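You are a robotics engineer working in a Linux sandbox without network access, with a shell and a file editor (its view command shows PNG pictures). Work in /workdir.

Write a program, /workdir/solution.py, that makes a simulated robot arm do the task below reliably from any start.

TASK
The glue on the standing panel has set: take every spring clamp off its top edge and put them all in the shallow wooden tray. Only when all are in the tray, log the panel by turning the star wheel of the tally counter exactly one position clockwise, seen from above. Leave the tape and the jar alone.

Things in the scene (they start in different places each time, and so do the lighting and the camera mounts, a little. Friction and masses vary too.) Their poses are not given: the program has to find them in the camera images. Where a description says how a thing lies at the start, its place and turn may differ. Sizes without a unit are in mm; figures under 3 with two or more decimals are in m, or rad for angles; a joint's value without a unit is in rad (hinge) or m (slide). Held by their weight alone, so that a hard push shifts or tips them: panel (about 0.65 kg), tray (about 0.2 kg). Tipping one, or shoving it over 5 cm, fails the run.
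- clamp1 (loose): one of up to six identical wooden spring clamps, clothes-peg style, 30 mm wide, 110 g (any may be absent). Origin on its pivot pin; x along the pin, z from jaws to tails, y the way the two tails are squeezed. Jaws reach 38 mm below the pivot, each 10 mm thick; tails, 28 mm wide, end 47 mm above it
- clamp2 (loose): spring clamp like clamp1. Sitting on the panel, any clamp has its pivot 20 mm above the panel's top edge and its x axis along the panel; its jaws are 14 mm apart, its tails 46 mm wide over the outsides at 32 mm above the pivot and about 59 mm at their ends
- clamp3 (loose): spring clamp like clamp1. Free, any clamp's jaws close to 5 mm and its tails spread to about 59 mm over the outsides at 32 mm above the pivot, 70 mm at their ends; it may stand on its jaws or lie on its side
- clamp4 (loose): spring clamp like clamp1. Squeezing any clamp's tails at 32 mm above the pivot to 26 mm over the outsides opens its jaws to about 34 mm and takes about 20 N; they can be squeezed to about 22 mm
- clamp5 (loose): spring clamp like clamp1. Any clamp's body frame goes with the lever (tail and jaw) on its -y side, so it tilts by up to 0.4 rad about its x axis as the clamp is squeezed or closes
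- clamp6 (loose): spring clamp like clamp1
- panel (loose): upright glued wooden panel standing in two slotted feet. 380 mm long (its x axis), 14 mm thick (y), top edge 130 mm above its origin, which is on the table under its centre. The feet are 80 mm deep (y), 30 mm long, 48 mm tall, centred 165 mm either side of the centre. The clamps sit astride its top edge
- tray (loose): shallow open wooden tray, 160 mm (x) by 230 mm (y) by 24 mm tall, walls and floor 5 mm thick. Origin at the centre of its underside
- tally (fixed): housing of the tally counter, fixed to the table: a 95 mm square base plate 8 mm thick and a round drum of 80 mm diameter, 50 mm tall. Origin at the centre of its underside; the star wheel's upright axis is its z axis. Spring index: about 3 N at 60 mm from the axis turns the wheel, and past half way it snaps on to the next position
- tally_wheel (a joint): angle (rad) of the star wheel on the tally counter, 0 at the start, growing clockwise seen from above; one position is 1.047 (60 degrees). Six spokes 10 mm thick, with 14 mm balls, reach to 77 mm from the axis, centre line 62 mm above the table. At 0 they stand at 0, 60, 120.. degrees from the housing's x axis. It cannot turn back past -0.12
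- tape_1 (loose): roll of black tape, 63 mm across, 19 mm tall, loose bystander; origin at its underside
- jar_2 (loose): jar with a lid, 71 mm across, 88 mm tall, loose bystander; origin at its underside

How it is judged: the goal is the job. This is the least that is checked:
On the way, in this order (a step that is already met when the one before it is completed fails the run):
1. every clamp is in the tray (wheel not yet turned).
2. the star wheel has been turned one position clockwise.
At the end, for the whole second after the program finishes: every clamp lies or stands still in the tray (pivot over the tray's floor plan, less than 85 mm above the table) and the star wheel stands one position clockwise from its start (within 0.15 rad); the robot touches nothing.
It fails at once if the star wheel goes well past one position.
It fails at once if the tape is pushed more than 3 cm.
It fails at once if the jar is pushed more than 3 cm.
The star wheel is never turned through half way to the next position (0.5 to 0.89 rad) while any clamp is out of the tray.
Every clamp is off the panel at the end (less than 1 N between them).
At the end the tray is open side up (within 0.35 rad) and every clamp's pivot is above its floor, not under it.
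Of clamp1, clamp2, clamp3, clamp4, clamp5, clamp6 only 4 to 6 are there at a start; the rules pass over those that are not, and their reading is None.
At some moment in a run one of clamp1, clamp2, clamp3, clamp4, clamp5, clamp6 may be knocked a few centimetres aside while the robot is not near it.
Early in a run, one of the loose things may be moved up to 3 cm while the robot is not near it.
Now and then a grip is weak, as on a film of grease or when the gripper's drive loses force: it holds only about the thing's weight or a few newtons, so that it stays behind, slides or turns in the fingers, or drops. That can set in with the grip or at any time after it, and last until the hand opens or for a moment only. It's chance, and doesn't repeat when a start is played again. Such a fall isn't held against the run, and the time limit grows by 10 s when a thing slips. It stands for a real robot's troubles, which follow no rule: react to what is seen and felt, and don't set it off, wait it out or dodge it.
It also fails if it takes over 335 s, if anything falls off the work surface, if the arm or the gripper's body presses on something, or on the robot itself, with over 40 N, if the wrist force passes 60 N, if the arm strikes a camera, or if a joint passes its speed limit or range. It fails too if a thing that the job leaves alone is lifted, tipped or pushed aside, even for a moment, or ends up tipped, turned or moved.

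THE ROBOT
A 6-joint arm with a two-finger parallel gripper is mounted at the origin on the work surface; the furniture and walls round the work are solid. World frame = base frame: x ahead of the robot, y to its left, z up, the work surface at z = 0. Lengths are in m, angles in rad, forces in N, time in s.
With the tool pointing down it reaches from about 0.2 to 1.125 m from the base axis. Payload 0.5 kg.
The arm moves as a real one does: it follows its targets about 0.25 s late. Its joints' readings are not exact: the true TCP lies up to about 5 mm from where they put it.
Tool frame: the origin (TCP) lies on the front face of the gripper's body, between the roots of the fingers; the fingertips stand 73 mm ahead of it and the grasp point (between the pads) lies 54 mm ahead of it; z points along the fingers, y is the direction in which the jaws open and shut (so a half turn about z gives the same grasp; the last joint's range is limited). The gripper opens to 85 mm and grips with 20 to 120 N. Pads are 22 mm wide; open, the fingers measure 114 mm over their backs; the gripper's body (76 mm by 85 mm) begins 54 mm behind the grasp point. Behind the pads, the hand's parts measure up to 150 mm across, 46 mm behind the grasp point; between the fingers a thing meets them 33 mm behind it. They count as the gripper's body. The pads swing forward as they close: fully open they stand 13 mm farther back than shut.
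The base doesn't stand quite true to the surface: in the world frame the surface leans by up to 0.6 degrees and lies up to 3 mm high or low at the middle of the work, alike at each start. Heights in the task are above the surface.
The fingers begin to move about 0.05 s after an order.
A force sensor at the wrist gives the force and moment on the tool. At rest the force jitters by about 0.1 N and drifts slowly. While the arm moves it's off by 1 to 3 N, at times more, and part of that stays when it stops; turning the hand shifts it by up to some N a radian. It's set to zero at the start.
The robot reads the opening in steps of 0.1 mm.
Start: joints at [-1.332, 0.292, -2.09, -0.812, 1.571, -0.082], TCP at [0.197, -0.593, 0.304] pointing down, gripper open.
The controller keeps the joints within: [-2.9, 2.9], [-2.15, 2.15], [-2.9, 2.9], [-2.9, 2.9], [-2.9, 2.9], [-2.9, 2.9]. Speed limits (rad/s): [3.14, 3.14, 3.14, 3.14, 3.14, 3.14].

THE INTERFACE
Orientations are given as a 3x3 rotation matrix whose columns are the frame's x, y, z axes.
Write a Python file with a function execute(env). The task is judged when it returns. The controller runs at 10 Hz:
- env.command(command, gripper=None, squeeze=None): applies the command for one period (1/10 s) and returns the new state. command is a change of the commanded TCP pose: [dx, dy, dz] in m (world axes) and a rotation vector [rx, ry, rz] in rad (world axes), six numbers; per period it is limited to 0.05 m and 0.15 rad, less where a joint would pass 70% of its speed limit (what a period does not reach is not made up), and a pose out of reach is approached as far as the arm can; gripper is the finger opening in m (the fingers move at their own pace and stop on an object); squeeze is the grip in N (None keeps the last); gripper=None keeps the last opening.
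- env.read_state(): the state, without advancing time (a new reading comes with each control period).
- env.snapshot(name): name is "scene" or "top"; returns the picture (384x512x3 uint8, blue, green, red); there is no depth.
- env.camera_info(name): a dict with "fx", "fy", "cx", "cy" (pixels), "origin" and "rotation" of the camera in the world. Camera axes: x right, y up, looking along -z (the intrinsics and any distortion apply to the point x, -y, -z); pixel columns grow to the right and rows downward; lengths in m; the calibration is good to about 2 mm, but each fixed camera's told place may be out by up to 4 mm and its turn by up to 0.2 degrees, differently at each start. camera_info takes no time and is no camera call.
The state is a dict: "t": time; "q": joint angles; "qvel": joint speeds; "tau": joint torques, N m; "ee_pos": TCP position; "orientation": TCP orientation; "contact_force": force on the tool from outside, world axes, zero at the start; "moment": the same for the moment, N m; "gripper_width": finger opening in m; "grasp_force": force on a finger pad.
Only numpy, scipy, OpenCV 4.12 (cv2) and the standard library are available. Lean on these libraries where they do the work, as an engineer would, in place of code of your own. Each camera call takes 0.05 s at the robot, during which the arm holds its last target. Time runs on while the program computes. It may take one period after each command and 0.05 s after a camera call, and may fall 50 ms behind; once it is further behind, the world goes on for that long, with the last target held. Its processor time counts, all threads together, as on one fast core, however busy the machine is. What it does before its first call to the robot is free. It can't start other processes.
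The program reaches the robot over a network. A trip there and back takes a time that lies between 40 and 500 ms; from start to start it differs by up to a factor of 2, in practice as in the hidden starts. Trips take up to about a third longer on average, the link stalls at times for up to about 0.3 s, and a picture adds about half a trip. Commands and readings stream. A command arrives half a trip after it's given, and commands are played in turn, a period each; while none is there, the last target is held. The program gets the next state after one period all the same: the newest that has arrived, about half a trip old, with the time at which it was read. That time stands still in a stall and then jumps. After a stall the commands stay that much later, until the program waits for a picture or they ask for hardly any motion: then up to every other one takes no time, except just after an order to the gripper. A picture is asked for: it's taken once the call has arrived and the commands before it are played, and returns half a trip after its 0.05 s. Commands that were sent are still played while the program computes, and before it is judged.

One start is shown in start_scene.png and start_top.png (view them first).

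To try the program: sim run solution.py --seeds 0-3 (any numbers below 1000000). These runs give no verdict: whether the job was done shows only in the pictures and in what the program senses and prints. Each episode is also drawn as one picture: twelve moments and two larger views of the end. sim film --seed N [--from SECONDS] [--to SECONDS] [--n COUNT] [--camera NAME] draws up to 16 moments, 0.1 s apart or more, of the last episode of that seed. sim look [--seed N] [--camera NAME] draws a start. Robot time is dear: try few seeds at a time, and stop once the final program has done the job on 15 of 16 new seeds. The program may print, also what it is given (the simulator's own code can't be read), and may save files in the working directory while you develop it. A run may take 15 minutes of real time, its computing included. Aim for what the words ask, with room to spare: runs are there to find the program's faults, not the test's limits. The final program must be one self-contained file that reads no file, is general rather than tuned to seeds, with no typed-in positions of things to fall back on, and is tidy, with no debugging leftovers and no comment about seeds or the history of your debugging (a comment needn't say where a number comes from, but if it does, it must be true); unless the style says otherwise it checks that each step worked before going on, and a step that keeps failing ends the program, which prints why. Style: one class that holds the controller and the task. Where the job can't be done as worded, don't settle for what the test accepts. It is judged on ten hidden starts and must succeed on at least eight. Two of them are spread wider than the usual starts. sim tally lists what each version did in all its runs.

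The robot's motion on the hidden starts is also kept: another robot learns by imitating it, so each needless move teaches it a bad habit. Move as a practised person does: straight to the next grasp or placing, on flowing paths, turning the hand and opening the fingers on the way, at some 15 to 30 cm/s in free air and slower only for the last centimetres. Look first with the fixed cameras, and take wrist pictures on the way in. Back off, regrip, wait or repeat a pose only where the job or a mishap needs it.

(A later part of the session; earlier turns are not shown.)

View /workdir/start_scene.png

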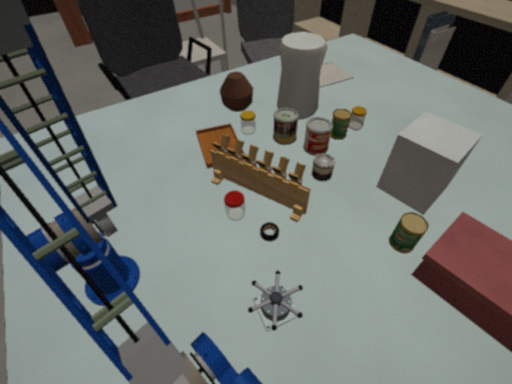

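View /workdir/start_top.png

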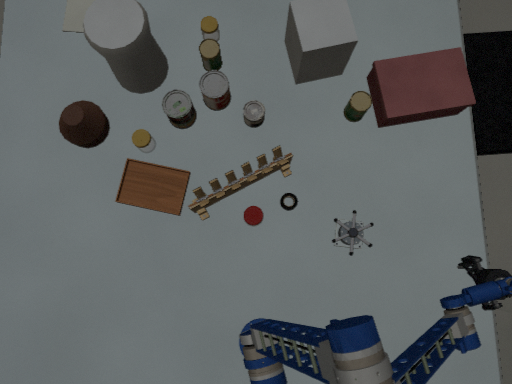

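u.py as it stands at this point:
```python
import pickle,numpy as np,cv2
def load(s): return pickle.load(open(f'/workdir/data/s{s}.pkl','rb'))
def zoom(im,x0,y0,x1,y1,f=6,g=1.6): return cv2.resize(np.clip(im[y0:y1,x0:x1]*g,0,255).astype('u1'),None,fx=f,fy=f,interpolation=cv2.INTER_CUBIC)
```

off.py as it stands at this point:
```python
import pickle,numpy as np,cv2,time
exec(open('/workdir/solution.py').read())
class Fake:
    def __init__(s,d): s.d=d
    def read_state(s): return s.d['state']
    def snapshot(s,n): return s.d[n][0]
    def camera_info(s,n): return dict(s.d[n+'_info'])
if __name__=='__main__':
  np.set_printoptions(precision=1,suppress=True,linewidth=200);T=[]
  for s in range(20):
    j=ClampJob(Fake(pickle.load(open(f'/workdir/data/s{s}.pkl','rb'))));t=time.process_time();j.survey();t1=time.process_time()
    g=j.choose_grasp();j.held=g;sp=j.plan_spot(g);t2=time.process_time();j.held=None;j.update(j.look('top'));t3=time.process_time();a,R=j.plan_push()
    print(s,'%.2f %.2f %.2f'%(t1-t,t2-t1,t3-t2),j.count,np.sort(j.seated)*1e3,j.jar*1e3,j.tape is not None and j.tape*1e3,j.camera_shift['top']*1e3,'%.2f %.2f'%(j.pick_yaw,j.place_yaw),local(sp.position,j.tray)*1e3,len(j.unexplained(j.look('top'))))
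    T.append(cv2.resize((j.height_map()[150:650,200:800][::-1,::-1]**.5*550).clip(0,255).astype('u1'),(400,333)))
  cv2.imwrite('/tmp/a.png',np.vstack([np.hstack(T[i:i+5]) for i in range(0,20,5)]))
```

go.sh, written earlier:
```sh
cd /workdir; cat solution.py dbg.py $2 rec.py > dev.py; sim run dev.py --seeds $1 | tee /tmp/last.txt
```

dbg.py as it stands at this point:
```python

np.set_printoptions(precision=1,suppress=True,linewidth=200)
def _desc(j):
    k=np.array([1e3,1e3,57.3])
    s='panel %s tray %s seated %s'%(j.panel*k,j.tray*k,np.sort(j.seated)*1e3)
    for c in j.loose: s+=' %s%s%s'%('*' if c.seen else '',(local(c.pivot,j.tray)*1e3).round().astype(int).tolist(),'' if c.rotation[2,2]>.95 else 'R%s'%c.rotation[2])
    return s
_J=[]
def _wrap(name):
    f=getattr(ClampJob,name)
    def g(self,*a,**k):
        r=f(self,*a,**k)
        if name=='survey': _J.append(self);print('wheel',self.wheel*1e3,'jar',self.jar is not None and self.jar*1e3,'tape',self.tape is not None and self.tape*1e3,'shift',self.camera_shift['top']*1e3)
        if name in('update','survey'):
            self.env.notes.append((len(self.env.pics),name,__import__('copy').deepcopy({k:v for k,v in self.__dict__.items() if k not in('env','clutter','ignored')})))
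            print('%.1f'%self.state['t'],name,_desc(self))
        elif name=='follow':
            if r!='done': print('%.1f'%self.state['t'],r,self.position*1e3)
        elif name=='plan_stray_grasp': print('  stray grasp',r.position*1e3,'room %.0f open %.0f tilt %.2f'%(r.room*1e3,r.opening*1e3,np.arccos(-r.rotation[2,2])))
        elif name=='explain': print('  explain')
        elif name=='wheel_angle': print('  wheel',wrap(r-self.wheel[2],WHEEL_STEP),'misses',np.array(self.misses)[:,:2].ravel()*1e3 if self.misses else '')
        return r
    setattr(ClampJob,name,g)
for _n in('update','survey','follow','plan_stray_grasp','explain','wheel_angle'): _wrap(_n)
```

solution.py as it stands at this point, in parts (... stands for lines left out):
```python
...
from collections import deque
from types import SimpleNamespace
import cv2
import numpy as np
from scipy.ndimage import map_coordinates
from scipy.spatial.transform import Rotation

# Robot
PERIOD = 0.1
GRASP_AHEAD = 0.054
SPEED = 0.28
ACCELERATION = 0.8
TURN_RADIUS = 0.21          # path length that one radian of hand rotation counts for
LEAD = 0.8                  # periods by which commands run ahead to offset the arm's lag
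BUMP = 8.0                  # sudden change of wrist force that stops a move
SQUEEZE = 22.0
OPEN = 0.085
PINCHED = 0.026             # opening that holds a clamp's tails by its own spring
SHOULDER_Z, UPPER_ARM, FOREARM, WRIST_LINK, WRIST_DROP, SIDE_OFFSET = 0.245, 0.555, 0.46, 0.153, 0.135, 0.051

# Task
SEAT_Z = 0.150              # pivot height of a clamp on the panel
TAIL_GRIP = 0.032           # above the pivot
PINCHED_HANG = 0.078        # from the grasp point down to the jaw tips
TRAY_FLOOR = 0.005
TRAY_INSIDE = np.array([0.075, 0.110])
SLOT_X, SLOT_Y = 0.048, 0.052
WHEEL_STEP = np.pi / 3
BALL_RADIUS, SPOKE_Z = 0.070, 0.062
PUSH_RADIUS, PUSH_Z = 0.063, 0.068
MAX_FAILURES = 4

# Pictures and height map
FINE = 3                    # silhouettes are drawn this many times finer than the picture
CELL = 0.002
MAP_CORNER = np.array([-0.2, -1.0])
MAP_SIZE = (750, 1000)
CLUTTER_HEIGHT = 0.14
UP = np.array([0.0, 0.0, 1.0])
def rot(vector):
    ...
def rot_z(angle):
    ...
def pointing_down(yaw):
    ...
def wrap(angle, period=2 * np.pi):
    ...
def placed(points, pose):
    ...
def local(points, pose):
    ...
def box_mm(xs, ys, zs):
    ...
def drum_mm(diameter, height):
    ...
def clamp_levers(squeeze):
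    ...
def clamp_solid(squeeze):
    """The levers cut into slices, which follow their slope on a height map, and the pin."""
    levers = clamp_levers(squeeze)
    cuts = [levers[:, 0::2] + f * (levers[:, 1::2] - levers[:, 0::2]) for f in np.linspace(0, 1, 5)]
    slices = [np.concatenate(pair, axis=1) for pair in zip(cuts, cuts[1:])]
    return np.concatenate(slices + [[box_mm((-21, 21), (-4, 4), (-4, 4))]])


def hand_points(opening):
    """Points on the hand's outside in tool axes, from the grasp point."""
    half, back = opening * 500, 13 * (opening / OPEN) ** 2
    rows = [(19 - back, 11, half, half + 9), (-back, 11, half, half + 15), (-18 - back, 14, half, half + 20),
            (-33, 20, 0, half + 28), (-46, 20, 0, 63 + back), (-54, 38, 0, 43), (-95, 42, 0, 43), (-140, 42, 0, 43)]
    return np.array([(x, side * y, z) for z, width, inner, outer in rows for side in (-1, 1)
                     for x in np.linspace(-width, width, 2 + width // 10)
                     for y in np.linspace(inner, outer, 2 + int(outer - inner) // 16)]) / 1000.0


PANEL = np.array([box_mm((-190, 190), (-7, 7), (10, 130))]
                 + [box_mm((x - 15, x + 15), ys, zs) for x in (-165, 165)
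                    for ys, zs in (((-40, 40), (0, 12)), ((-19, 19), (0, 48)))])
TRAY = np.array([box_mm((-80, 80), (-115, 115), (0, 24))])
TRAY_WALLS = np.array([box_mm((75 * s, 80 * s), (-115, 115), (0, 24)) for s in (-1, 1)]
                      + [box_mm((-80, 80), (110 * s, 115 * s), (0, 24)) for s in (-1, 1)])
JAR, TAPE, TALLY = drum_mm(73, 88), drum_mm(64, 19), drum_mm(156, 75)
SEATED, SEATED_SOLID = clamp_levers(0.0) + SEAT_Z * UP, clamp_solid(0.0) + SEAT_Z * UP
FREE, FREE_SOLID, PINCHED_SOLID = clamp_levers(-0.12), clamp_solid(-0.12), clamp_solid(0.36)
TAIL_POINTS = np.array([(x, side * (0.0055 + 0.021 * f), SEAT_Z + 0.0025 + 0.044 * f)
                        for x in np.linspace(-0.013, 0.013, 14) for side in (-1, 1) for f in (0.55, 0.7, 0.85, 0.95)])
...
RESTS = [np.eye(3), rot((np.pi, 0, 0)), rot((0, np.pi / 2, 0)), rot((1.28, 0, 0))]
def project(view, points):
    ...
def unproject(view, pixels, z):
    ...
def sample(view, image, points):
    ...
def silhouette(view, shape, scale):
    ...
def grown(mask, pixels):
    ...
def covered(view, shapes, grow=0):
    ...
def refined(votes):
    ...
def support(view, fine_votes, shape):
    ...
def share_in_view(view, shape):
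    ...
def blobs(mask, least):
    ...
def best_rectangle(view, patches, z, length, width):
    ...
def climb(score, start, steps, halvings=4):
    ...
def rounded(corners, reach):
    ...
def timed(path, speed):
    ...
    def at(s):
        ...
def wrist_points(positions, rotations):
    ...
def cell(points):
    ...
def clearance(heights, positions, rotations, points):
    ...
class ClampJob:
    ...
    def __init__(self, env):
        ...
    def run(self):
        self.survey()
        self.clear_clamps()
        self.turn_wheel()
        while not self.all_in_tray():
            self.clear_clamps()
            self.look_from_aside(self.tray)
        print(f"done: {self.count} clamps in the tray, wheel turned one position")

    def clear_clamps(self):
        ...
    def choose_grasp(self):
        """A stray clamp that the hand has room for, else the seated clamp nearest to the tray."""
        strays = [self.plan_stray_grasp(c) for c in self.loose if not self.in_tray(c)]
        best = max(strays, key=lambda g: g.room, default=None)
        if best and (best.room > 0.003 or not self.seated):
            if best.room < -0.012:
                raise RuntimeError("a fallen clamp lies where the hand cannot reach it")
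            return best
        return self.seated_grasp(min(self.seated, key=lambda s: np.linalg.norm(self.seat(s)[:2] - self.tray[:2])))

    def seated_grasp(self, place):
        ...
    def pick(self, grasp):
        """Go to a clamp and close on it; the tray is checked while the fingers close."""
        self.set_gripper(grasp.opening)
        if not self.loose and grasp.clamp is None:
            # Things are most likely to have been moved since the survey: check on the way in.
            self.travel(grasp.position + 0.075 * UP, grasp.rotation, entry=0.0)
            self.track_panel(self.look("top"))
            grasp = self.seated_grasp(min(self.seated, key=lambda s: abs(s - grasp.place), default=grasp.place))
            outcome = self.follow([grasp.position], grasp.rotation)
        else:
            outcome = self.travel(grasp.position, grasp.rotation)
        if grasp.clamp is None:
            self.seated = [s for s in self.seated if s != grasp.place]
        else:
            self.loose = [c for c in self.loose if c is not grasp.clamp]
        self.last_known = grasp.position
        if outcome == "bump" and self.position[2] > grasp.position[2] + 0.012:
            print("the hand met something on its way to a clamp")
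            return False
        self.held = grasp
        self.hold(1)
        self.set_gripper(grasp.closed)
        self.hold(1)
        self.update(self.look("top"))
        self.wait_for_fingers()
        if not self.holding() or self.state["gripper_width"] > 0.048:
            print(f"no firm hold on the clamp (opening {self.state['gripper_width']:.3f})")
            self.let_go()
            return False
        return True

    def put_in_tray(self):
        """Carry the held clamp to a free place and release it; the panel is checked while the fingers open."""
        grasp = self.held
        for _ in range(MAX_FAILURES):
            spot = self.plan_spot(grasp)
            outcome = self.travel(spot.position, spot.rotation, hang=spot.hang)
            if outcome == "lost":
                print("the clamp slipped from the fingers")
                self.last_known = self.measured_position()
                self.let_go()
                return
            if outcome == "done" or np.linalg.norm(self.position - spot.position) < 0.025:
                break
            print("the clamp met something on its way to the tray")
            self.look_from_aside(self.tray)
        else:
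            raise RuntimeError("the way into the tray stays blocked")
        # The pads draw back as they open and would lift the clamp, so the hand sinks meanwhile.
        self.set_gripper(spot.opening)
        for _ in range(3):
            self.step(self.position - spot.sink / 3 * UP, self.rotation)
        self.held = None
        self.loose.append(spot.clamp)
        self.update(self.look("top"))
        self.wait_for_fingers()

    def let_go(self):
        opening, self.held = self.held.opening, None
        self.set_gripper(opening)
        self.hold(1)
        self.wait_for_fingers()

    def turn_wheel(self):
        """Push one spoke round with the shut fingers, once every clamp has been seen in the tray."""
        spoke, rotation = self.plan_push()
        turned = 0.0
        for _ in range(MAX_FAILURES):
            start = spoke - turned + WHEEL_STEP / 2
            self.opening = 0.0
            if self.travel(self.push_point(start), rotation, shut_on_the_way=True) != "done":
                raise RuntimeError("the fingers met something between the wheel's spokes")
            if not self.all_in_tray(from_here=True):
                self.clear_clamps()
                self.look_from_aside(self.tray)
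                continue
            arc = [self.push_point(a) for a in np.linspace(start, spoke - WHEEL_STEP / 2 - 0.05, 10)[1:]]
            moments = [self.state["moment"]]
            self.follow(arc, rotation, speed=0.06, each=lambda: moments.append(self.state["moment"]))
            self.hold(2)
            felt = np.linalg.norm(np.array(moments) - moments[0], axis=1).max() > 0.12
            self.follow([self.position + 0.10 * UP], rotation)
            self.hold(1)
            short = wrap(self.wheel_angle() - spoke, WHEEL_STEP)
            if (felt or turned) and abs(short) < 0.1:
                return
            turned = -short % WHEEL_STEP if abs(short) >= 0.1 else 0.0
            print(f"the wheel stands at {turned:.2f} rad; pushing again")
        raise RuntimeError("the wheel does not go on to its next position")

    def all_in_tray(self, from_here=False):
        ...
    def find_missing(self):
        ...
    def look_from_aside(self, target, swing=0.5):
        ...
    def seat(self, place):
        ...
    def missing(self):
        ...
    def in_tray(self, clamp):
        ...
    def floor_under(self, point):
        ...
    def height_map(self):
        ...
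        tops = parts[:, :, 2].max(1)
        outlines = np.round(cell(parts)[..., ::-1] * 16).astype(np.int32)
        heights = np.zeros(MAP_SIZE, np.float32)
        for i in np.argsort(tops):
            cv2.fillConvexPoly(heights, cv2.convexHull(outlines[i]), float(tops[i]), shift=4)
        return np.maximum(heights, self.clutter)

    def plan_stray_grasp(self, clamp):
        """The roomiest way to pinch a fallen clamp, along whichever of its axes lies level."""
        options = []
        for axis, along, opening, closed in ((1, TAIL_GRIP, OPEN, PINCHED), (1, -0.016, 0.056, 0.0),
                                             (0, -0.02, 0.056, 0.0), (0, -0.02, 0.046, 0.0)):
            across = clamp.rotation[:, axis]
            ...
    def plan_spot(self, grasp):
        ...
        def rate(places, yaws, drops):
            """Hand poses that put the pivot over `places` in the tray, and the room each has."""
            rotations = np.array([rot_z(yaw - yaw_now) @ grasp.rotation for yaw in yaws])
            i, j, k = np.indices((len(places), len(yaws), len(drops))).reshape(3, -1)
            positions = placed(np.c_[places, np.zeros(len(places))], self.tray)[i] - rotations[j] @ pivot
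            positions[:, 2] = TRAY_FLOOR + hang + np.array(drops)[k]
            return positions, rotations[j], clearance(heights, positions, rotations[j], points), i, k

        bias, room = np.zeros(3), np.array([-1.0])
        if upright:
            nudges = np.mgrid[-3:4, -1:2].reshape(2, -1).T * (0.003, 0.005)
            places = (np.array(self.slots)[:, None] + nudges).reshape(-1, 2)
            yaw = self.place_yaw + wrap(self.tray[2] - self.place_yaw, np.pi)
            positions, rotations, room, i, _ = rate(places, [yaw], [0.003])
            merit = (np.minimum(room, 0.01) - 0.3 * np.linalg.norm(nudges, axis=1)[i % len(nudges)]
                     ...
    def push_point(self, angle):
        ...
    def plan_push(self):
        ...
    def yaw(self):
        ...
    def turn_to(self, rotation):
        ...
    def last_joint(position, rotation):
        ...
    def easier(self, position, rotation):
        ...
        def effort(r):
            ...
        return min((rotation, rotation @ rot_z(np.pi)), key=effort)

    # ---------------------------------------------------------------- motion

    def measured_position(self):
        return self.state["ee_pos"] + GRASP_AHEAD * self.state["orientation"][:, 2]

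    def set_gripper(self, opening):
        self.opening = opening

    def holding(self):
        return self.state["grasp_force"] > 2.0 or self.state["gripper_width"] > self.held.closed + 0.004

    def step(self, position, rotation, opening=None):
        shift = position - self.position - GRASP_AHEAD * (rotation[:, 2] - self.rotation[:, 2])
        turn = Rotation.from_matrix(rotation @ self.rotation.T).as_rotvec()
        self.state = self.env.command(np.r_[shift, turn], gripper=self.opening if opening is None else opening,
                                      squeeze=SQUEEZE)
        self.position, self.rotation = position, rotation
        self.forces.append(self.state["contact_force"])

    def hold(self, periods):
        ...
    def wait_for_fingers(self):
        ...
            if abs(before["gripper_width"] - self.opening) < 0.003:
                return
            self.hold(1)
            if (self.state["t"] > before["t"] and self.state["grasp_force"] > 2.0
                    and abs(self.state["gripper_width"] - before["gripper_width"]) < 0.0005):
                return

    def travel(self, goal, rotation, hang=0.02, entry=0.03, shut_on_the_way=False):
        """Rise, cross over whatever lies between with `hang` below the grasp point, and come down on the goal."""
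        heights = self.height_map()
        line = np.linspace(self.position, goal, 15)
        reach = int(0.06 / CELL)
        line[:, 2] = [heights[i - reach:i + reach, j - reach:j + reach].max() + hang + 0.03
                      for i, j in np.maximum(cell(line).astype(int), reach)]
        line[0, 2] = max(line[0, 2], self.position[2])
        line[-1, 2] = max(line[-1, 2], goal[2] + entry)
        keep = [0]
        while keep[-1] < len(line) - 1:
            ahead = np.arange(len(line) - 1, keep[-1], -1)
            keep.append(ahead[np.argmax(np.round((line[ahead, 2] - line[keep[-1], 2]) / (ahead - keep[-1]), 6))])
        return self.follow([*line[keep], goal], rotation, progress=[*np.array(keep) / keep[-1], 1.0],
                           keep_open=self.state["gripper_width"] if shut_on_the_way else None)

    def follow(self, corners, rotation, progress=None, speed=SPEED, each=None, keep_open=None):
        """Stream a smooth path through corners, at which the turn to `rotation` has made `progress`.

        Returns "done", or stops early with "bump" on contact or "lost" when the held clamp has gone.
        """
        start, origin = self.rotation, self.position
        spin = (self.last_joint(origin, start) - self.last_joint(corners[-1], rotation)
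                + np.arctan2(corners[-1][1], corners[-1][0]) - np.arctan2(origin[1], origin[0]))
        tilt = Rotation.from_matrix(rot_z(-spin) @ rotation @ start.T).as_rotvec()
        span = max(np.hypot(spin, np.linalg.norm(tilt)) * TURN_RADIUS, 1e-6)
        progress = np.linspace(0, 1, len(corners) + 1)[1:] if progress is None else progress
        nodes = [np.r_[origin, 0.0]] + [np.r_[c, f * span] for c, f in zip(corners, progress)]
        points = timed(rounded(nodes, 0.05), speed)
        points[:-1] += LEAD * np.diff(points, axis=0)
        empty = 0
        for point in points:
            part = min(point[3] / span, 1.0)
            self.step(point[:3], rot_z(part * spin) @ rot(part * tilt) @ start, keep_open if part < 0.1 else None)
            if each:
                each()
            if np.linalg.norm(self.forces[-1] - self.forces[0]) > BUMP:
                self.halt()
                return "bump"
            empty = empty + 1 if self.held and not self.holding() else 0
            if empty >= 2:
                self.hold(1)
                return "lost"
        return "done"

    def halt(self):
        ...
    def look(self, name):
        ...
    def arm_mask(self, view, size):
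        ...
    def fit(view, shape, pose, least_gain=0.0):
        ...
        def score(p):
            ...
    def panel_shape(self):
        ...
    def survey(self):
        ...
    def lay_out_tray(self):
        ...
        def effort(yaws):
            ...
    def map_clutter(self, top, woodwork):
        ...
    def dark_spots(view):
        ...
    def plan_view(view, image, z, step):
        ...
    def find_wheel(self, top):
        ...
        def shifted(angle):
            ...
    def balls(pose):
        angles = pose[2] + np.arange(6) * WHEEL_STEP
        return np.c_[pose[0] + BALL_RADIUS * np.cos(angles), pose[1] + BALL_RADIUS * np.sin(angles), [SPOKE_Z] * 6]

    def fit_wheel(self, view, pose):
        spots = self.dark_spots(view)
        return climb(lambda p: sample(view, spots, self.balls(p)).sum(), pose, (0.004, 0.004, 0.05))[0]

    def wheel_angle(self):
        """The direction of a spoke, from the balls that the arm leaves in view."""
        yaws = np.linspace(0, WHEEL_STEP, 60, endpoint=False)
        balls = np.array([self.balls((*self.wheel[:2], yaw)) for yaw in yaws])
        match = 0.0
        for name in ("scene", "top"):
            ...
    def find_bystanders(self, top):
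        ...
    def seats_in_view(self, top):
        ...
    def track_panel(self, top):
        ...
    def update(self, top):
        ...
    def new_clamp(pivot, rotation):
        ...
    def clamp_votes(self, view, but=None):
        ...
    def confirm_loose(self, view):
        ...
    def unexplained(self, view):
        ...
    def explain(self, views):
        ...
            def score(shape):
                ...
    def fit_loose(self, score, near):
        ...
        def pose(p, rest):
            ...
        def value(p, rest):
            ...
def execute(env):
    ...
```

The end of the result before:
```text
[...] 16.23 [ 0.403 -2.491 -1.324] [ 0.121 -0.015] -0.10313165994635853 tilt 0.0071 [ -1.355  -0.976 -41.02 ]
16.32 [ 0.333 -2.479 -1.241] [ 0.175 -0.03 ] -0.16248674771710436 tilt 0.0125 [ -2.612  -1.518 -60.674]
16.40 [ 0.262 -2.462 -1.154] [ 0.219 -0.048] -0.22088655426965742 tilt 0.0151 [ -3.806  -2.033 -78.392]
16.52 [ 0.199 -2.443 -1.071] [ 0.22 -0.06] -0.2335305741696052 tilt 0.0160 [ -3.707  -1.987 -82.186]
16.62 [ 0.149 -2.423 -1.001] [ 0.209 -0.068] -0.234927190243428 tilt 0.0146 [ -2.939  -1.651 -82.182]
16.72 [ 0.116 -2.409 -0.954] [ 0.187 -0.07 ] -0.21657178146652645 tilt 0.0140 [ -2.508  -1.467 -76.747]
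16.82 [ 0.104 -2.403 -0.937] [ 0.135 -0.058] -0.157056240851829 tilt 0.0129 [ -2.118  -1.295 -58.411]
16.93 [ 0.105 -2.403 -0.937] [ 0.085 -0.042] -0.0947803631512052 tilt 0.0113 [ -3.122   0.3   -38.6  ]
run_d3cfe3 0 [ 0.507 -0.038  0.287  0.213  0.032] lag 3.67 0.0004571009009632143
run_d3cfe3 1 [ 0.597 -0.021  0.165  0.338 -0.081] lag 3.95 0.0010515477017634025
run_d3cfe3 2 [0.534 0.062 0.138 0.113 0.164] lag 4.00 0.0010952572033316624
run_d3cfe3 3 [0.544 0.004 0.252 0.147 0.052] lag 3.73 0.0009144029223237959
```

```bash
cd /workdir; cat > bow.py <<'E'
import sys
from u import *
np.set_printoptions(precision=1,suppress=True,linewidth=220)
for f in sys.argv[1:]:
  r=pickle.load(open(f'data/run_{f}.pkl','rb'));L=r['log']
  G=np.array([s['ee_pos']+.09*s['orientation'][:,2] for *_,s in L]);g=np.array([l[1] for l in L])
  U=np.cumsum([c[:3] for c,*_ in L],0)+[.19694,-.59249,.30275-.09]
  for i in range(1,len(L)-14):
    if abs(g[i]-g[i-1])>.04:
      u=U[i+1];e=u[:2]/np.linalg.norm(u[:2]);d=(G[i-7:i+14]-u)*1e3
      print('%.1f'%L[i][3]['t'],'rad',(d[:,:2]@e).round().astype(int),'tan',(d[:8,:2]@[-e[1],e[0]]).round().astype(int),'z',d[:,2].round().astype(int)[[0,2,4,6,8,10,14,16,18,20]],'Fz %.0f'%max(l[3]['contact_force'][2] for l in L[i:i+6]))
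E
python3 bow.py 028fcd d3cfe3
```

```text
5.2 rad [  4   2   2   1   1   0   0   0   0   0   0   0   0  -3  -4  -4  -3  -3  -4  -7 -11] tan [-2 -1 -1 -1 -1 -1 -1 -1] z [ 64  38  19   8   2   1  10  48  89 111] Fz -0
8.8 rad [19 14 10  7  5  4  3  2  1  1  0  0  0 -2 -4 -5 -3 -1  2  6  9] tan [-35 -24 -16 -10  -6  -4  -3  -2] z [87 61 37 21 10  1  7 33 62 87] Fz -0
12.2 rad [-24 -17 -11  -7  -2   1   1   0   0   0   0   0   0  -3  -4  -4  -3  -2  -3  -6 -10] tan [27 19 13  8  5  2  1  0] z [ 65  49  30  14   2   1  11  49  90 112] Fz -0
16.3 rad [ 8  7  6  5  5  4  4  3  2  2  0  0 -3 -5 -5 -3 -1  1  4  7 10] tan [-16 -10  -7  -5  -5  -4  -4  -4] z [107  71  41  23  12   0  24  52  73  90] Fz 0
19.8 rad [-22 -15 -10  -5  -1   2   2   1   0   0   0   0   0  -3  -4  -4  -3  -2  -3  -5  -8] tan [22 15 10  6  3  1  0 -1] z [ 58  39  21  10   2   1  11  50  91 112] Fz -0
23.7 rad [  4   4   4   4   4   4   3   2   1   1   0   0   0  -2  -4  -6  -6  -6  -7  -8 -10] tan [-17 -11  -8  -6  -5  -5  -4  -3] z [110  74  43  23  11   1  10  38  62  79] Fz 0
27.3 rad [-16 -11  -6  -2  -2  -2   1   1   0   0   0   0   0  -3  -4  -3  -3  -2  -3  -6 -10] tan [26 17 11  6  6  6  0 -1] z [ 58  41  31  10   2   1  11  49  90 112] Fz -0
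31.2 rad [22 19 15 11  8  7  5  5  4  3  1  0  0 -3 -5 -4 -1  3  8 14 20] tan [-39 -31 -23 -16 -11  -8  -6  -5] z [107  83  52  30  16   1  11  39  63  81] Fz 0
34.9 rad [-23 -15 -10  -6  -2   1   3   2   0   0   0   0   0  -3  -4  -3  -3  -3  -5  -9 -13] tan [19 13  9  5  3  1  0 -1] z [ 57  38  21  10   2   1  11  48  85 105] Fz 0
38.8 rad [ 7  6  5  4  4  3  3  3  2  1  0  0  0 -2 -5 -5 -3 -1  2  5  8] tan [-17 -11  -8  -6  -5  -5  -5  -4] z [106  70  40  22  11   1  11  38  62  79] Fz 0
42.4 rad [-23 -15 -10  -5  -2   1   3   2   1   0   0   0   0  -3  -5  -5  -7  -9 -15 -25 -35] tan [24 16 11  6  3  1  0 -1] z [58 40 21 11  2  1  9 38 56 59] Fz -0
46.0 rad [ 7  7  7  7  7  7  6  6  8  9  2  1  1 -2 -4 -5 -5  2  2  1  1] tan [-27 -17 -11  -7  -5  -4  -4  -4] z [122  93  59  35  22   3  10  25  20  10] Fz 23
5.3 rad [ 4  3  2  1  1  0  0  0  0  0  0  0  0 -2 -5 -4 -3 -2 -1 -1 -2] tan [-2 -1 -1 -1 -1 -1 -1 -1] z [ 67  42  21   9   2   1   6  42  84 109] Fz -0
8.9 rad [-25 -17 -11  -7  -4  -2  -1   0   0   0   2   1   1  -2  -3  -4  -5 -11 -18 -26 -34] tan [-54 -38 -25 -15  -8  -5  -3  -2] z [91 67 42 22 11  1 21 54 77 94] Fz 0
12.4 rad [-8 -3  1  1  1  0  0  0  0  0  0  0  0 -2 -5 -4 -3 -2 -3 -5 -7] tan [32 19 10  5  2  1  0  0] z [ 63  50  25  10   2   1   7  43  81 102] Fz -0
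16.3 rad [ -6   0   3   4   4   4   3   2   1   0   0   0   0  -1  -3  -5  -6  -8 -11 -18 -25] tan [-20 -12  -7  -4  -3  -2  -2  -2] z [112  80  48  25  12   1   6  35  62  79] Fz 0
20.0 rad [-14  -8  -3   1   2   1   1   0   0   0   0   0   0  -2  -4  -3  -2  -2  -2  -2  -3] tan [30 18  9  4  2  1  0  0] z [ 63  47  26  10   2   1   6  42  80 102] Fz -0
24.1 rad [ -9  -4   0   4   4   3   2   1   0   0   1   1   0  -1  -3  -4  -4  -9 -16 -26 -36] tan [-18 -10  -6  -3  -2  -2  -1  -1] z [113  78  48  24  11   1   6  39  64  79] Fz 0
27.9 rad [-11  -6  -2   2   2   1   1   0   0   0   0   0   0  -1  -4  -3  -2  -2  -2  -4  -8] tan [31 18 10  4  2  1  0  0] z [ 63  48  26  10   2   1   6  42  85 110] Fz -0
31.7 rad [ -6  -2   0   2   3   3   3   2   1   0   0   0   0  -1  -3  -5  -6  -8 -10 -12 -16] tan [-63 -45 -30 -19 -11  -7  -4  -3] z [104  74  47  26  12   1   6  33  58  76] Fz 0
35.5 rad [-18 -11  -6  -2   2   2   2   1   0   0   0   0   0  -1  -4  -3  -2  -2  -3  -6 -10] tan [28 17  9  4  2  0  0 -1] z [ 62  43  25  11   2   1   6  42  81 104] Fz -0
39.7 rad [ -1   1   3   3   3   3   2   1   1   0   0   0   0  -1  -3  -5  -7  -9 -12 -15 -20] tan [-20 -11  -6  -4  -2  -2  -1  -1] z [117  80  48  26  12   1   7  35  62  83] Fz 0
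43.6 rad [-16 -10  -5  -1   2   2   2   1   0   0   0   0  -1  -4  -4  -5  -7 -11 -20 -30 -40] tan [28 17  9  4  2  0  0  0] z [64 43 25 11  1  1 18 45 57 57] Fz 0
47.5 rad [ -7  -1   3   3   3   3   2   1   1   0   1   1   0  -1  -3  -4  -7 -15 -27 -41 -57] tan [-19 -10  -6  -3  -2  -1  -1  -1] z [114  79  47  25  12   1   6  39  68  88] Fz 1
48.5 rad [  46   46   46   46   46   44   42   42   39   32   22    9   -5  -20  -37  -53  -69  -84 -100 -116 -131] tan [61 61 61 61 61 61 61 60] z [-76 -87 -88 -82 -49 -20   7   5  -2  -8] Fz 1
```

```bash
cd /workdir; python3 - <<'E'
s=open('solution.py').read()
def rep(a,b):
    global s
    assert s.count(a)==1,(a,s.count(a)); s=s.replace(a,b)
rep("LEAD = 0.8                  # periods by which commands run ahead to offset the arm's lag\n","LEAD = 1.0                  # periods by which commands run ahead to offset the arm's lag\nBOW = 0.0035                # the arm bows outward by this much going down, and inward going up\n")
rep("SLOT_X, SLOT_Y = 0.048","SLOT_X, SLOT_Y = 0.046")
rep("box_mm((-21, 21), (-4, 4)","box_mm((-19, 19), (-4, 4)")
rep("(75 * s, 80 * s)","(72 * s, 80 * s)");rep("(110 * s, 115 * s)","(107 * s, 115 * s)")
rep("np.minimum(room, 0.01) - 0.3 *","np.minimum(room, 0.006) - 0.3 *")
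rep("""        points[:-1] += LEAD * np.diff(points, axis=0)
""","""        pace = np.gradient(np.r_[[nodes[0]], points, points[-1:]], axis=0)[1:-2]
        outward = points[:-1, :2] / np.linalg.norm(points[:-1, :2], axis=1, keepdims=True)
        points[:-1] += LEAD * pace
        points[:-1, :2] += BOW * np.tanh(pace[:, 2:3] / 0.004) * outward
""")
rep("""            self.step(point[:3], rot_z(part * spin) @ rot(part * tilt) @ start, keep_open if part < 0.1 else None)
""","""            if opening is not None and np.linalg.norm(point[:3] - origin) > 0.09:
                self.opening = opening
            self.step(point[:3], rot_z(part * spin) @ rot(part * tilt) @ start)
""")
rep("each=None, keep_open=None","each=None, opening=None")
rep("entry=0.03, shut_on_the_way=False","entry=0.04, opening=None")
rep(""", 1.0],
                           keep_open=self.state["gripper_width"] if shut_on_the_way else None)""",", 1.0], opening=opening)")
rep("""            self.opening = 0.0
            if self.travel(self.push_point(start), rotation, shut_on_the_way=True)""","""            if self.travel(self.push_point(start), rotation, opening=0.0)""")
rep("def step(self, position, rotation, opening=None):","def step(self, position, rotation):")
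rep("""gripper=self.opening if opening is None else opening,
                                      squeeze=SQUEEZE)""","gripper=self.opening, squeeze=SQUEEZE)")
rep("""    def set_gripper(self, opening):
        self.opening = opening

""","")
rep("""        self.set_gripper(grasp.opening)
""","")
rep("outcome = self.travel(grasp.position, grasp.rotation)","outcome = self.travel(grasp.position, grasp.rotation, opening=grasp.opening)")
rep("grasp.rotation, entry=0.0)","grasp.rotation, entry=0.0, opening=grasp.opening)")
rep("self.set_gripper(grasp.closed)","self.opening = grasp.closed")
rep("self.set_gripper(spot.opening)","self.opening = spot.opening")
rep("""        opening, self.held = self.held.opening, None
        self.set_gripper(opening)
""","""        self.opening, self.held = self.held.opening, None
""")
rep("rounded(nodes, 0.05)","rounded(nodes, 0.045)")
rep("if opening is not None and np.linalg.norm(point[:3] - origin) > 0.09:","if opening is not None and (np.linalg.norm(point[:3] - origin) > 0.09 or i > len(points) / 2):")
rep("for point in points:","for i, point in enumerate(points):")
open('solution.py','w').write(s)
E
cat > dbg.py <<'E'

np.set_printoptions(precision=1,suppress=True,linewidth=200)
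_last={}
def _desc(j):
    k=np.array([1e3,1e3,57.3])
    cur={'panel':j.panel*k,'tray':j.tray*k};s=''
    for n,v in cur.items():
        if n not in _last or abs(_last[n]-v).max()>.5: s+=' %s %s'%(n,v)
        _last[n]=v
    odd=[c for c in j.loose if c.rotation[2,2]<.95 or not j.in_tray(c)]
    key=(len(odd),j.missing(),sum(map(j.in_tray,odd)))
    moved=any(np.linalg.norm(c.pivot-getattr(c,'_p',c.pivot))>.007 for c in j.loose)
    for c in j.loose: c._p=c.pivot.copy()
    if not(s or moved or key!=_last.get('k',(0,0,0)) or _last.pop('ex',0) or (len(j.loose)==j.count and all(c.seen for c in j.loose))): return None
    _last['k']=key
    s+=' miss %d seated %s'%(j.missing(),(np.sort(j.seated)*1e3).round())
    for c in j.loose: s+=' %s%s%s'%('*' if c.seen else '',(local(c.pivot,j.tray)*1e3).round().astype(int).tolist(),'' if c.rotation[2,2]>.95 else 'R%s'%c.rotation[2])
    return s
def _wrap(name):
    f=getattr(ClampJob,name)
    def g(self,*a,**k):
        r=f(self,*a,**k)
        if name=='survey': _last.clear()
        if name in('update','survey'):
            self.env.notes.append((len(self.env.pics),name,__import__('copy').deepcopy({k:v for k,v in self.__dict__.items() if k not in('env','clutter','ignored')})))
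            d=_desc(self)
            if d: print('%.1f'%self.state['t'],d)
        elif name=='follow':
            if r!='done': print('%.1f'%self.state['t'],r,self.position*1e3)
        elif name=='plan_stray_grasp': print('  stray grasp',r.position*1e3,'room %.0f open %.0f tilt %.2f'%(r.room*1e3,r.opening*1e3,np.arccos(-r.rotation[2,2])))
        elif name=='explain': print('  explain');_last['ex']=1
        elif name=='look_from_aside': print('  looked from aside')
        elif name=='wheel_angle': print('  wheel %.2f'%wrap(r-self.wheel[2],WHEEL_STEP),'misses',np.array(self.misses)[:,:2].ravel()*1e3 if self.misses else '')
        return r
    setattr(ClampJob,name,g)
for _n in('update','survey','follow','plan_stray_grasp','explain','wheel_angle','look_from_aside'): _wrap(_n)
E
cat > ends.py <<'E'
import re,sys,cv2,numpy as np
t=open('/tmp/last.txt').read();T=[]
for s,p in re.findall(r'seed (\d+) drawn, picture: (\S+)',t):
    im=cv2.imread(p)[675+120:675+400,90:520];im=cv2.resize(im,None,fx=1.15,fy=1.15,interpolation=cv2.INTER_CUBIC);cv2.putText(im,s,(5,25),0,.8,(0,0,255),2);T.append(im)
while len(T)%4: T.append(T[0]*0)
cv2.imwrite('/tmp/ends.png',np.vstack([np.hstack(T[i:i+4]) for i in range(0,len(T),4)]))
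E
echo 'python3 ends.py' >> go.sh; bash go.sh 2-7
```

View /tmp/ends.png

```text
seed 2: ran (51.3 s, 0.22 s of it while the program computed)
  peaks (forces smoothed over 0.04 s; joint_speed as a share of its limit): {'wrist_N': 3.36, 'joint_speed': 0.37}
  printed:
    0.4  panel [615.3 -90.5  56.5] tray [332.4 347.6 167.3] miss 0 seated [-140.  -30.   30.   79.  141.]
    46.8  miss 0 seated [] *[-1, -49, 45] *[46, -54, 45] *[-45, -52, 45] *[47, 52, 45] *[1, 51, 45]
      wheel -0.03 misses [ 0.7 -3.7  1.5 -2.2  0.4 -3.   0.7 -3.   0.  -2.3]
    49.9  miss 0 seated [] *[-1, -49, 45] *[46, -54, 45] *[-45, -52, 45] *[47, 53, 45] *[1, 52, 45]
    done: 5 clamps in the tray, wheel turned one position
    REC 1842d3
seed 3: ran (38.43 s, 0.51 s of it while the program computed)
  peaks (forces smoothed over 0.04 s; joint_speed as a share of its limit): {'wrist_N': 3.65, 'joint_speed': 0.36}
  printed:
    0.4  panel [657.3 -99.2  71.1] tray [535.  127.6 170.6] miss 0 seated [-26.  27.  85. 141.]
    12.8  miss 0 seated [-26.  27.] *[10, -47, 45]
    33.9  miss 0 seated [] *[10, -47, 45] *[48, -53, 45] *[-49, -53, 45] *[46, 50, 45]
      wheel 0.01 misses [-10.5  -3.8  -6.7  -3.8  -5.6  -3.   -6.7  -1.5]
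    37.0  miss 0 seated [] *[13, -64, 45] *[48, -53, 45] *[-49, -53, 45] *[46, 50, 45]
    done: 4 clamps in the tray, wheel turned one position
    REC af1173
seed 4: ran (46.36 s, 0.2 s of it while the program computed)
  peaks (forces smoothed over 0.04 s; joint_speed as a share of its limit): {'wrist_N': 4.1, 'joint_speed': 0.24}
  printed:
    0.4  panel [624.1 116.5  84.6] tray [468.6 369.6 170.6] miss 0 seated [-139.  -26.   27.   81.  140.]
    6.2  tray [486.6 358.6 170.8] miss 0 seated [-139.  -26.   27.   81.]
    41.9  miss 0 seated [] *[6, -52, 45] *[50, -56, 45] *[-45, -53, 45] *[47, 54, 45] *[-1, 56, 45]
      wheel -0.00 misses [-6.   0.7 -6.   5.2 -6.8  4.5 -7.5  3.  -6.4 -0.7]
    45.0  miss 0 seated [] *[6, -53, 45] *[50, -56, 45] *[-45, -53, 45] *[47, 54, 45] *[-1, 57, 45]
    done: 5 clamps in the tray, wheel turned one position
    REC b4ac3f
seed 5: ran (40.83 s, 0.42 s of it while the program computed)
  peaks (forces smoothed over 0.04 s; joint_speed as a share of its limit): {'wrist_N': 3.29, 'joint_speed': 0.37}
  printed:
    0.3  panel [691.6 -63.4  84.4] tray [ 374.8 -202.3  167.1] miss 0 seated [-31.  32.  76. 138.]
    12.7  miss 0 seated [ 76. 138.] *[8, 47, 45]
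      explain
    25.2  miss 0 seated [138.] [8, 47, 45] [49, 53, 45] [-46, 52, 45]
      explain
    32.9  miss 0 seated [] [8, 47, 45] [49, 53, 45] *[-42, 54, 45] [46, -52, 45]
      explain
    36.2  miss 0 seated [] *[8, 47, 45] *[49, 53, 45] *[-42, 54, 45] *[47, -50, 45]
      wheel 0.01 misses [ -6.7   6.8  -6.7   6.  -11.2   4.9  -8.2   4.5]
      explain
    39.5  miss 0 seated [] *[8, 47, 45] *[49, 53, 45] *[-42, 54, 45] *[47, -50, 45]
    done: 4 clamps in the tray, wheel turned one position
    REC 6e8bfd
seed 6: ran (44.28 s, 0.53 s of it while the program computed)
  peaks (forces smoothed over 0.04 s; joint_speed as a share of its limit): {'wrist_N': 3.35, 'joint_speed': 0.41}
  printed:
    0.3  panel [564.9 -72.7  95.9] tray [ 379.4 -300.   175.3] miss 0 seated [-136.  -31.   29.   83.  143.]
    25.7  miss 0 seated [143.] *[0, 30, 45] *[49, 54, 45] *[-45, 49, 45]
    39.9  miss 0 seated [] *[0, 30, 45] *[49, 57, 45] *[-45, 48, 45] *[47, -53, 45] *[-44, -53, 45]
      wheel 0.04 misses [ 0.7  5.2 -2.3  3.  -1.5  7.1 -2.2  6.  -4.1  7.1]
    42.9  miss 0 seated [] *[0, 30, 45] *[49, 57, 45] *[-44, 49, 45] *[47, -53, 45] *[-44, -53, 45]
    done: 5 clamps in the tray, wheel turned one position
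    REC 9b2c12
seed 7: ran (53.13 s, 1.09 s of it while the program computed)
  peaks (forces smoothed over 0.04 s; joint_speed as a share of its limit): {'wrist_N': 3.39, 'joint_speed': 0.36}
  printed:
    0.4  panel [672.3  66.4  90.5] tray [509.5 170.6 189.7] miss 0 seated [-141.  -83.  -32.   26.   83.  138.]
    19.8  miss 0 seated [-141.  -83.  -32.] *[7, -53, 45] *[53, -54, 45]
    34.0  miss 0 seated [-141.] *[8, -53, 45] *[53, -54, 45] *[-45, -52, 45] *[55, 49, 45]
      explain
    38.3  miss 0 seated [-141.] *[8, -53, 45] *[53, -54, 45] *[-45, -52, 45] [55, 49, 45] [0, 52, 45]
      explain
    41.8  miss 0 seated [] *[7, -53, 45] *[53, -54, 45] *[-45, -52, 45] *[55, 49, 45] *[0, 51, 45]
    48.2  miss 0 seated [] *[7, -52, 45] *[53, -54, 45] *[-45, -52, 45] *[55, 49, 45] *[1, 51, 45] *[-48, 52, 45]
      wheel -0.01 misses [-6.7  0.  -7.5  0.8 -8.6  0.4 -7.5  1.1 -6.   1.3]
      explain
    51.7  miss 0 seated [] *[7, -53, 45] *[53, -54, 45] *[-45, -52, 45] *[55, 49, 45] *[0, 51, 45] *[-48, 52, 45]
    done: 6 clamps in the tray, wheel turned one position
    REC ff01c3
seed 2 drawn, picture: /workdir/pics/film_29_2.png
seed 3 drawn, picture: /workdir/pics/film_29_3.png
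seed 4 drawn, picture: /workdir/pics/film_29_4.png
seed 5 drawn, picture: /workdir/pics/film_29_5.png
seed 6 drawn, picture: /workdir/pics/film_29_6.png
seed 7 drawn, picture: /workdir/pics/film_29_7.png
6 run
```

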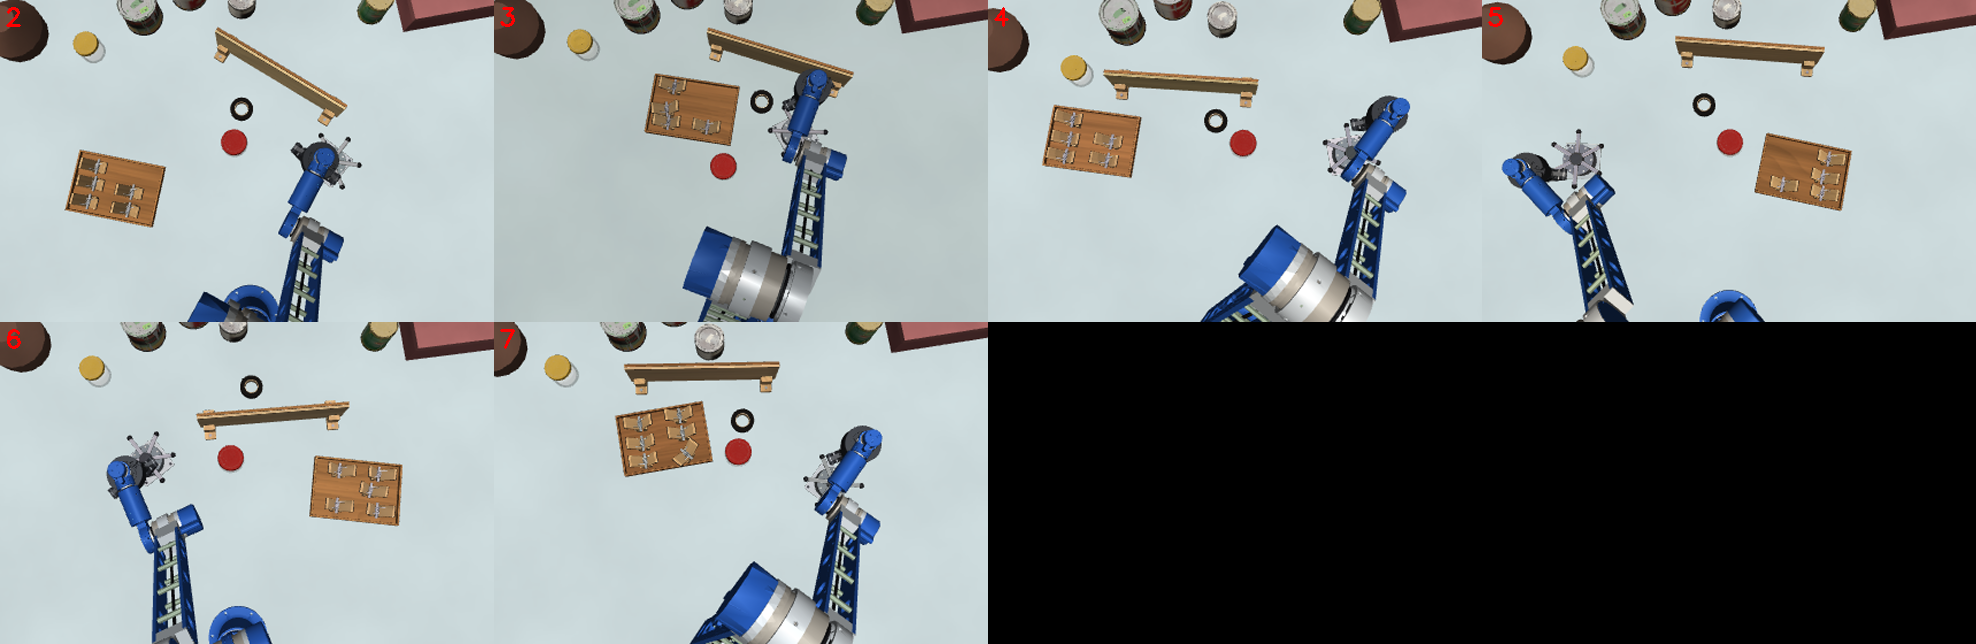

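```bash
cd /workdir; cat > rv.py <<'E'
import sys
from off import *
class Rep:
    def __init__(s,r): s.r=r;s.i=0
    def read_state(s): return s.r['pics'][max(s.i-1,0)][1]
    def snapshot(s,n):
        while s.r['pics'][s.i][0]!=n: s.i+=1
        s.i+=1;return s.r['pics'][s.i-1][2]
    def camera_info(s,n): return dict(s.r['info'][n])
def at(h,t,before=False):
    r=pickle.load(open(f'/workdir/data/run_{h}.pkl','rb'));e=Rep(r);j=ClampJob(e);j.survey()
    k=min(range(len(r['notes'])),key=lambda k:abs(r['pics'][r['notes'][k][0]-1][1]['t']-t));n=r['notes'][k][0]-1
    j.__dict__.update(r['notes'][k-before][2])
    e.i=n-(r['pics'][n][0]=='scene');return j,e,r
def draw(j,v,im,c,half=50,f=5):
    x0,y0=np.clip(project(v,c).astype(int)-half,0,[512-2*half,384-2*half]);w=np.s_[y0:y0+2*half,x0:x0+2*half]
    a=cv2.resize(np.clip(im[w]*(1.7 if v.name=='top' else 1.3),0,255).astype('u1'),None,fx=f,fy=f,interpolation=cv2.INTER_CUBIC)
    for cl in j.loose:
        for k in project(v,FREE@cl.rotation.T+cl.pivot): cv2.polylines(a,[cv2.convexHull(((k-(x0,y0)+.5)*f).astype('i4'))],1,(255,0,0))
    j.clamp_votes(v)
    b=cv2.cvtColor(cv2.resize((v.pale[w]*127+128).astype('u1'),None,fx=f,fy=f,interpolation=0),8)
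    return a,b
if __name__=='__main__':
  T=[]
  for a in sys.argv[1:]:
    h,t=a.split(':')[:2];j,e,r=at(h,float(t));v=j.look('top');im=r['pics'][e.i-1][2]
    U=j.unexplained(v);print(a,[(p.mean(0),len(p)) for p in U])
    odd=[c.pivot for c in j.loose if not j.in_tray(c)]
    c=odd[0] if odd else unproject(v,U[0].mean(0),0) if U else np.r_[j.tray[:2],0]
    if a.count(':')>1: c=np.r_[np.array(a.split(':')[2:],float),0]
    row=list(draw(j,v,im,c,f=4))
    if e.i<len(r['pics']) and r['pics'][e.i][0]=='scene': w=j.look('scene');row+=draw(j,w,r['pics'][e.i-1][2],c,f=4)
    else: row+=[row[0]*0]*2
    T.append(np.hstack(row))
  cv2.imwrite('/tmp/a.png',np.vstack(T))
E
python3 rv.py 6e8bfd:25.2 6e8bfd:36.2 ff01c3:41.8 9b2c12:43
```

View /tmp/a.png

```text
6e8bfd:25.2 [(array([257.44615385, 119.61538462]), 65)]
6e8bfd:36.2 [(array([257.72222222, 119.80555556]), 72)]
ff01c3:41.8 [(array([238.79411765, 127.11764706]), 34)]
9b2c12:43 []
```

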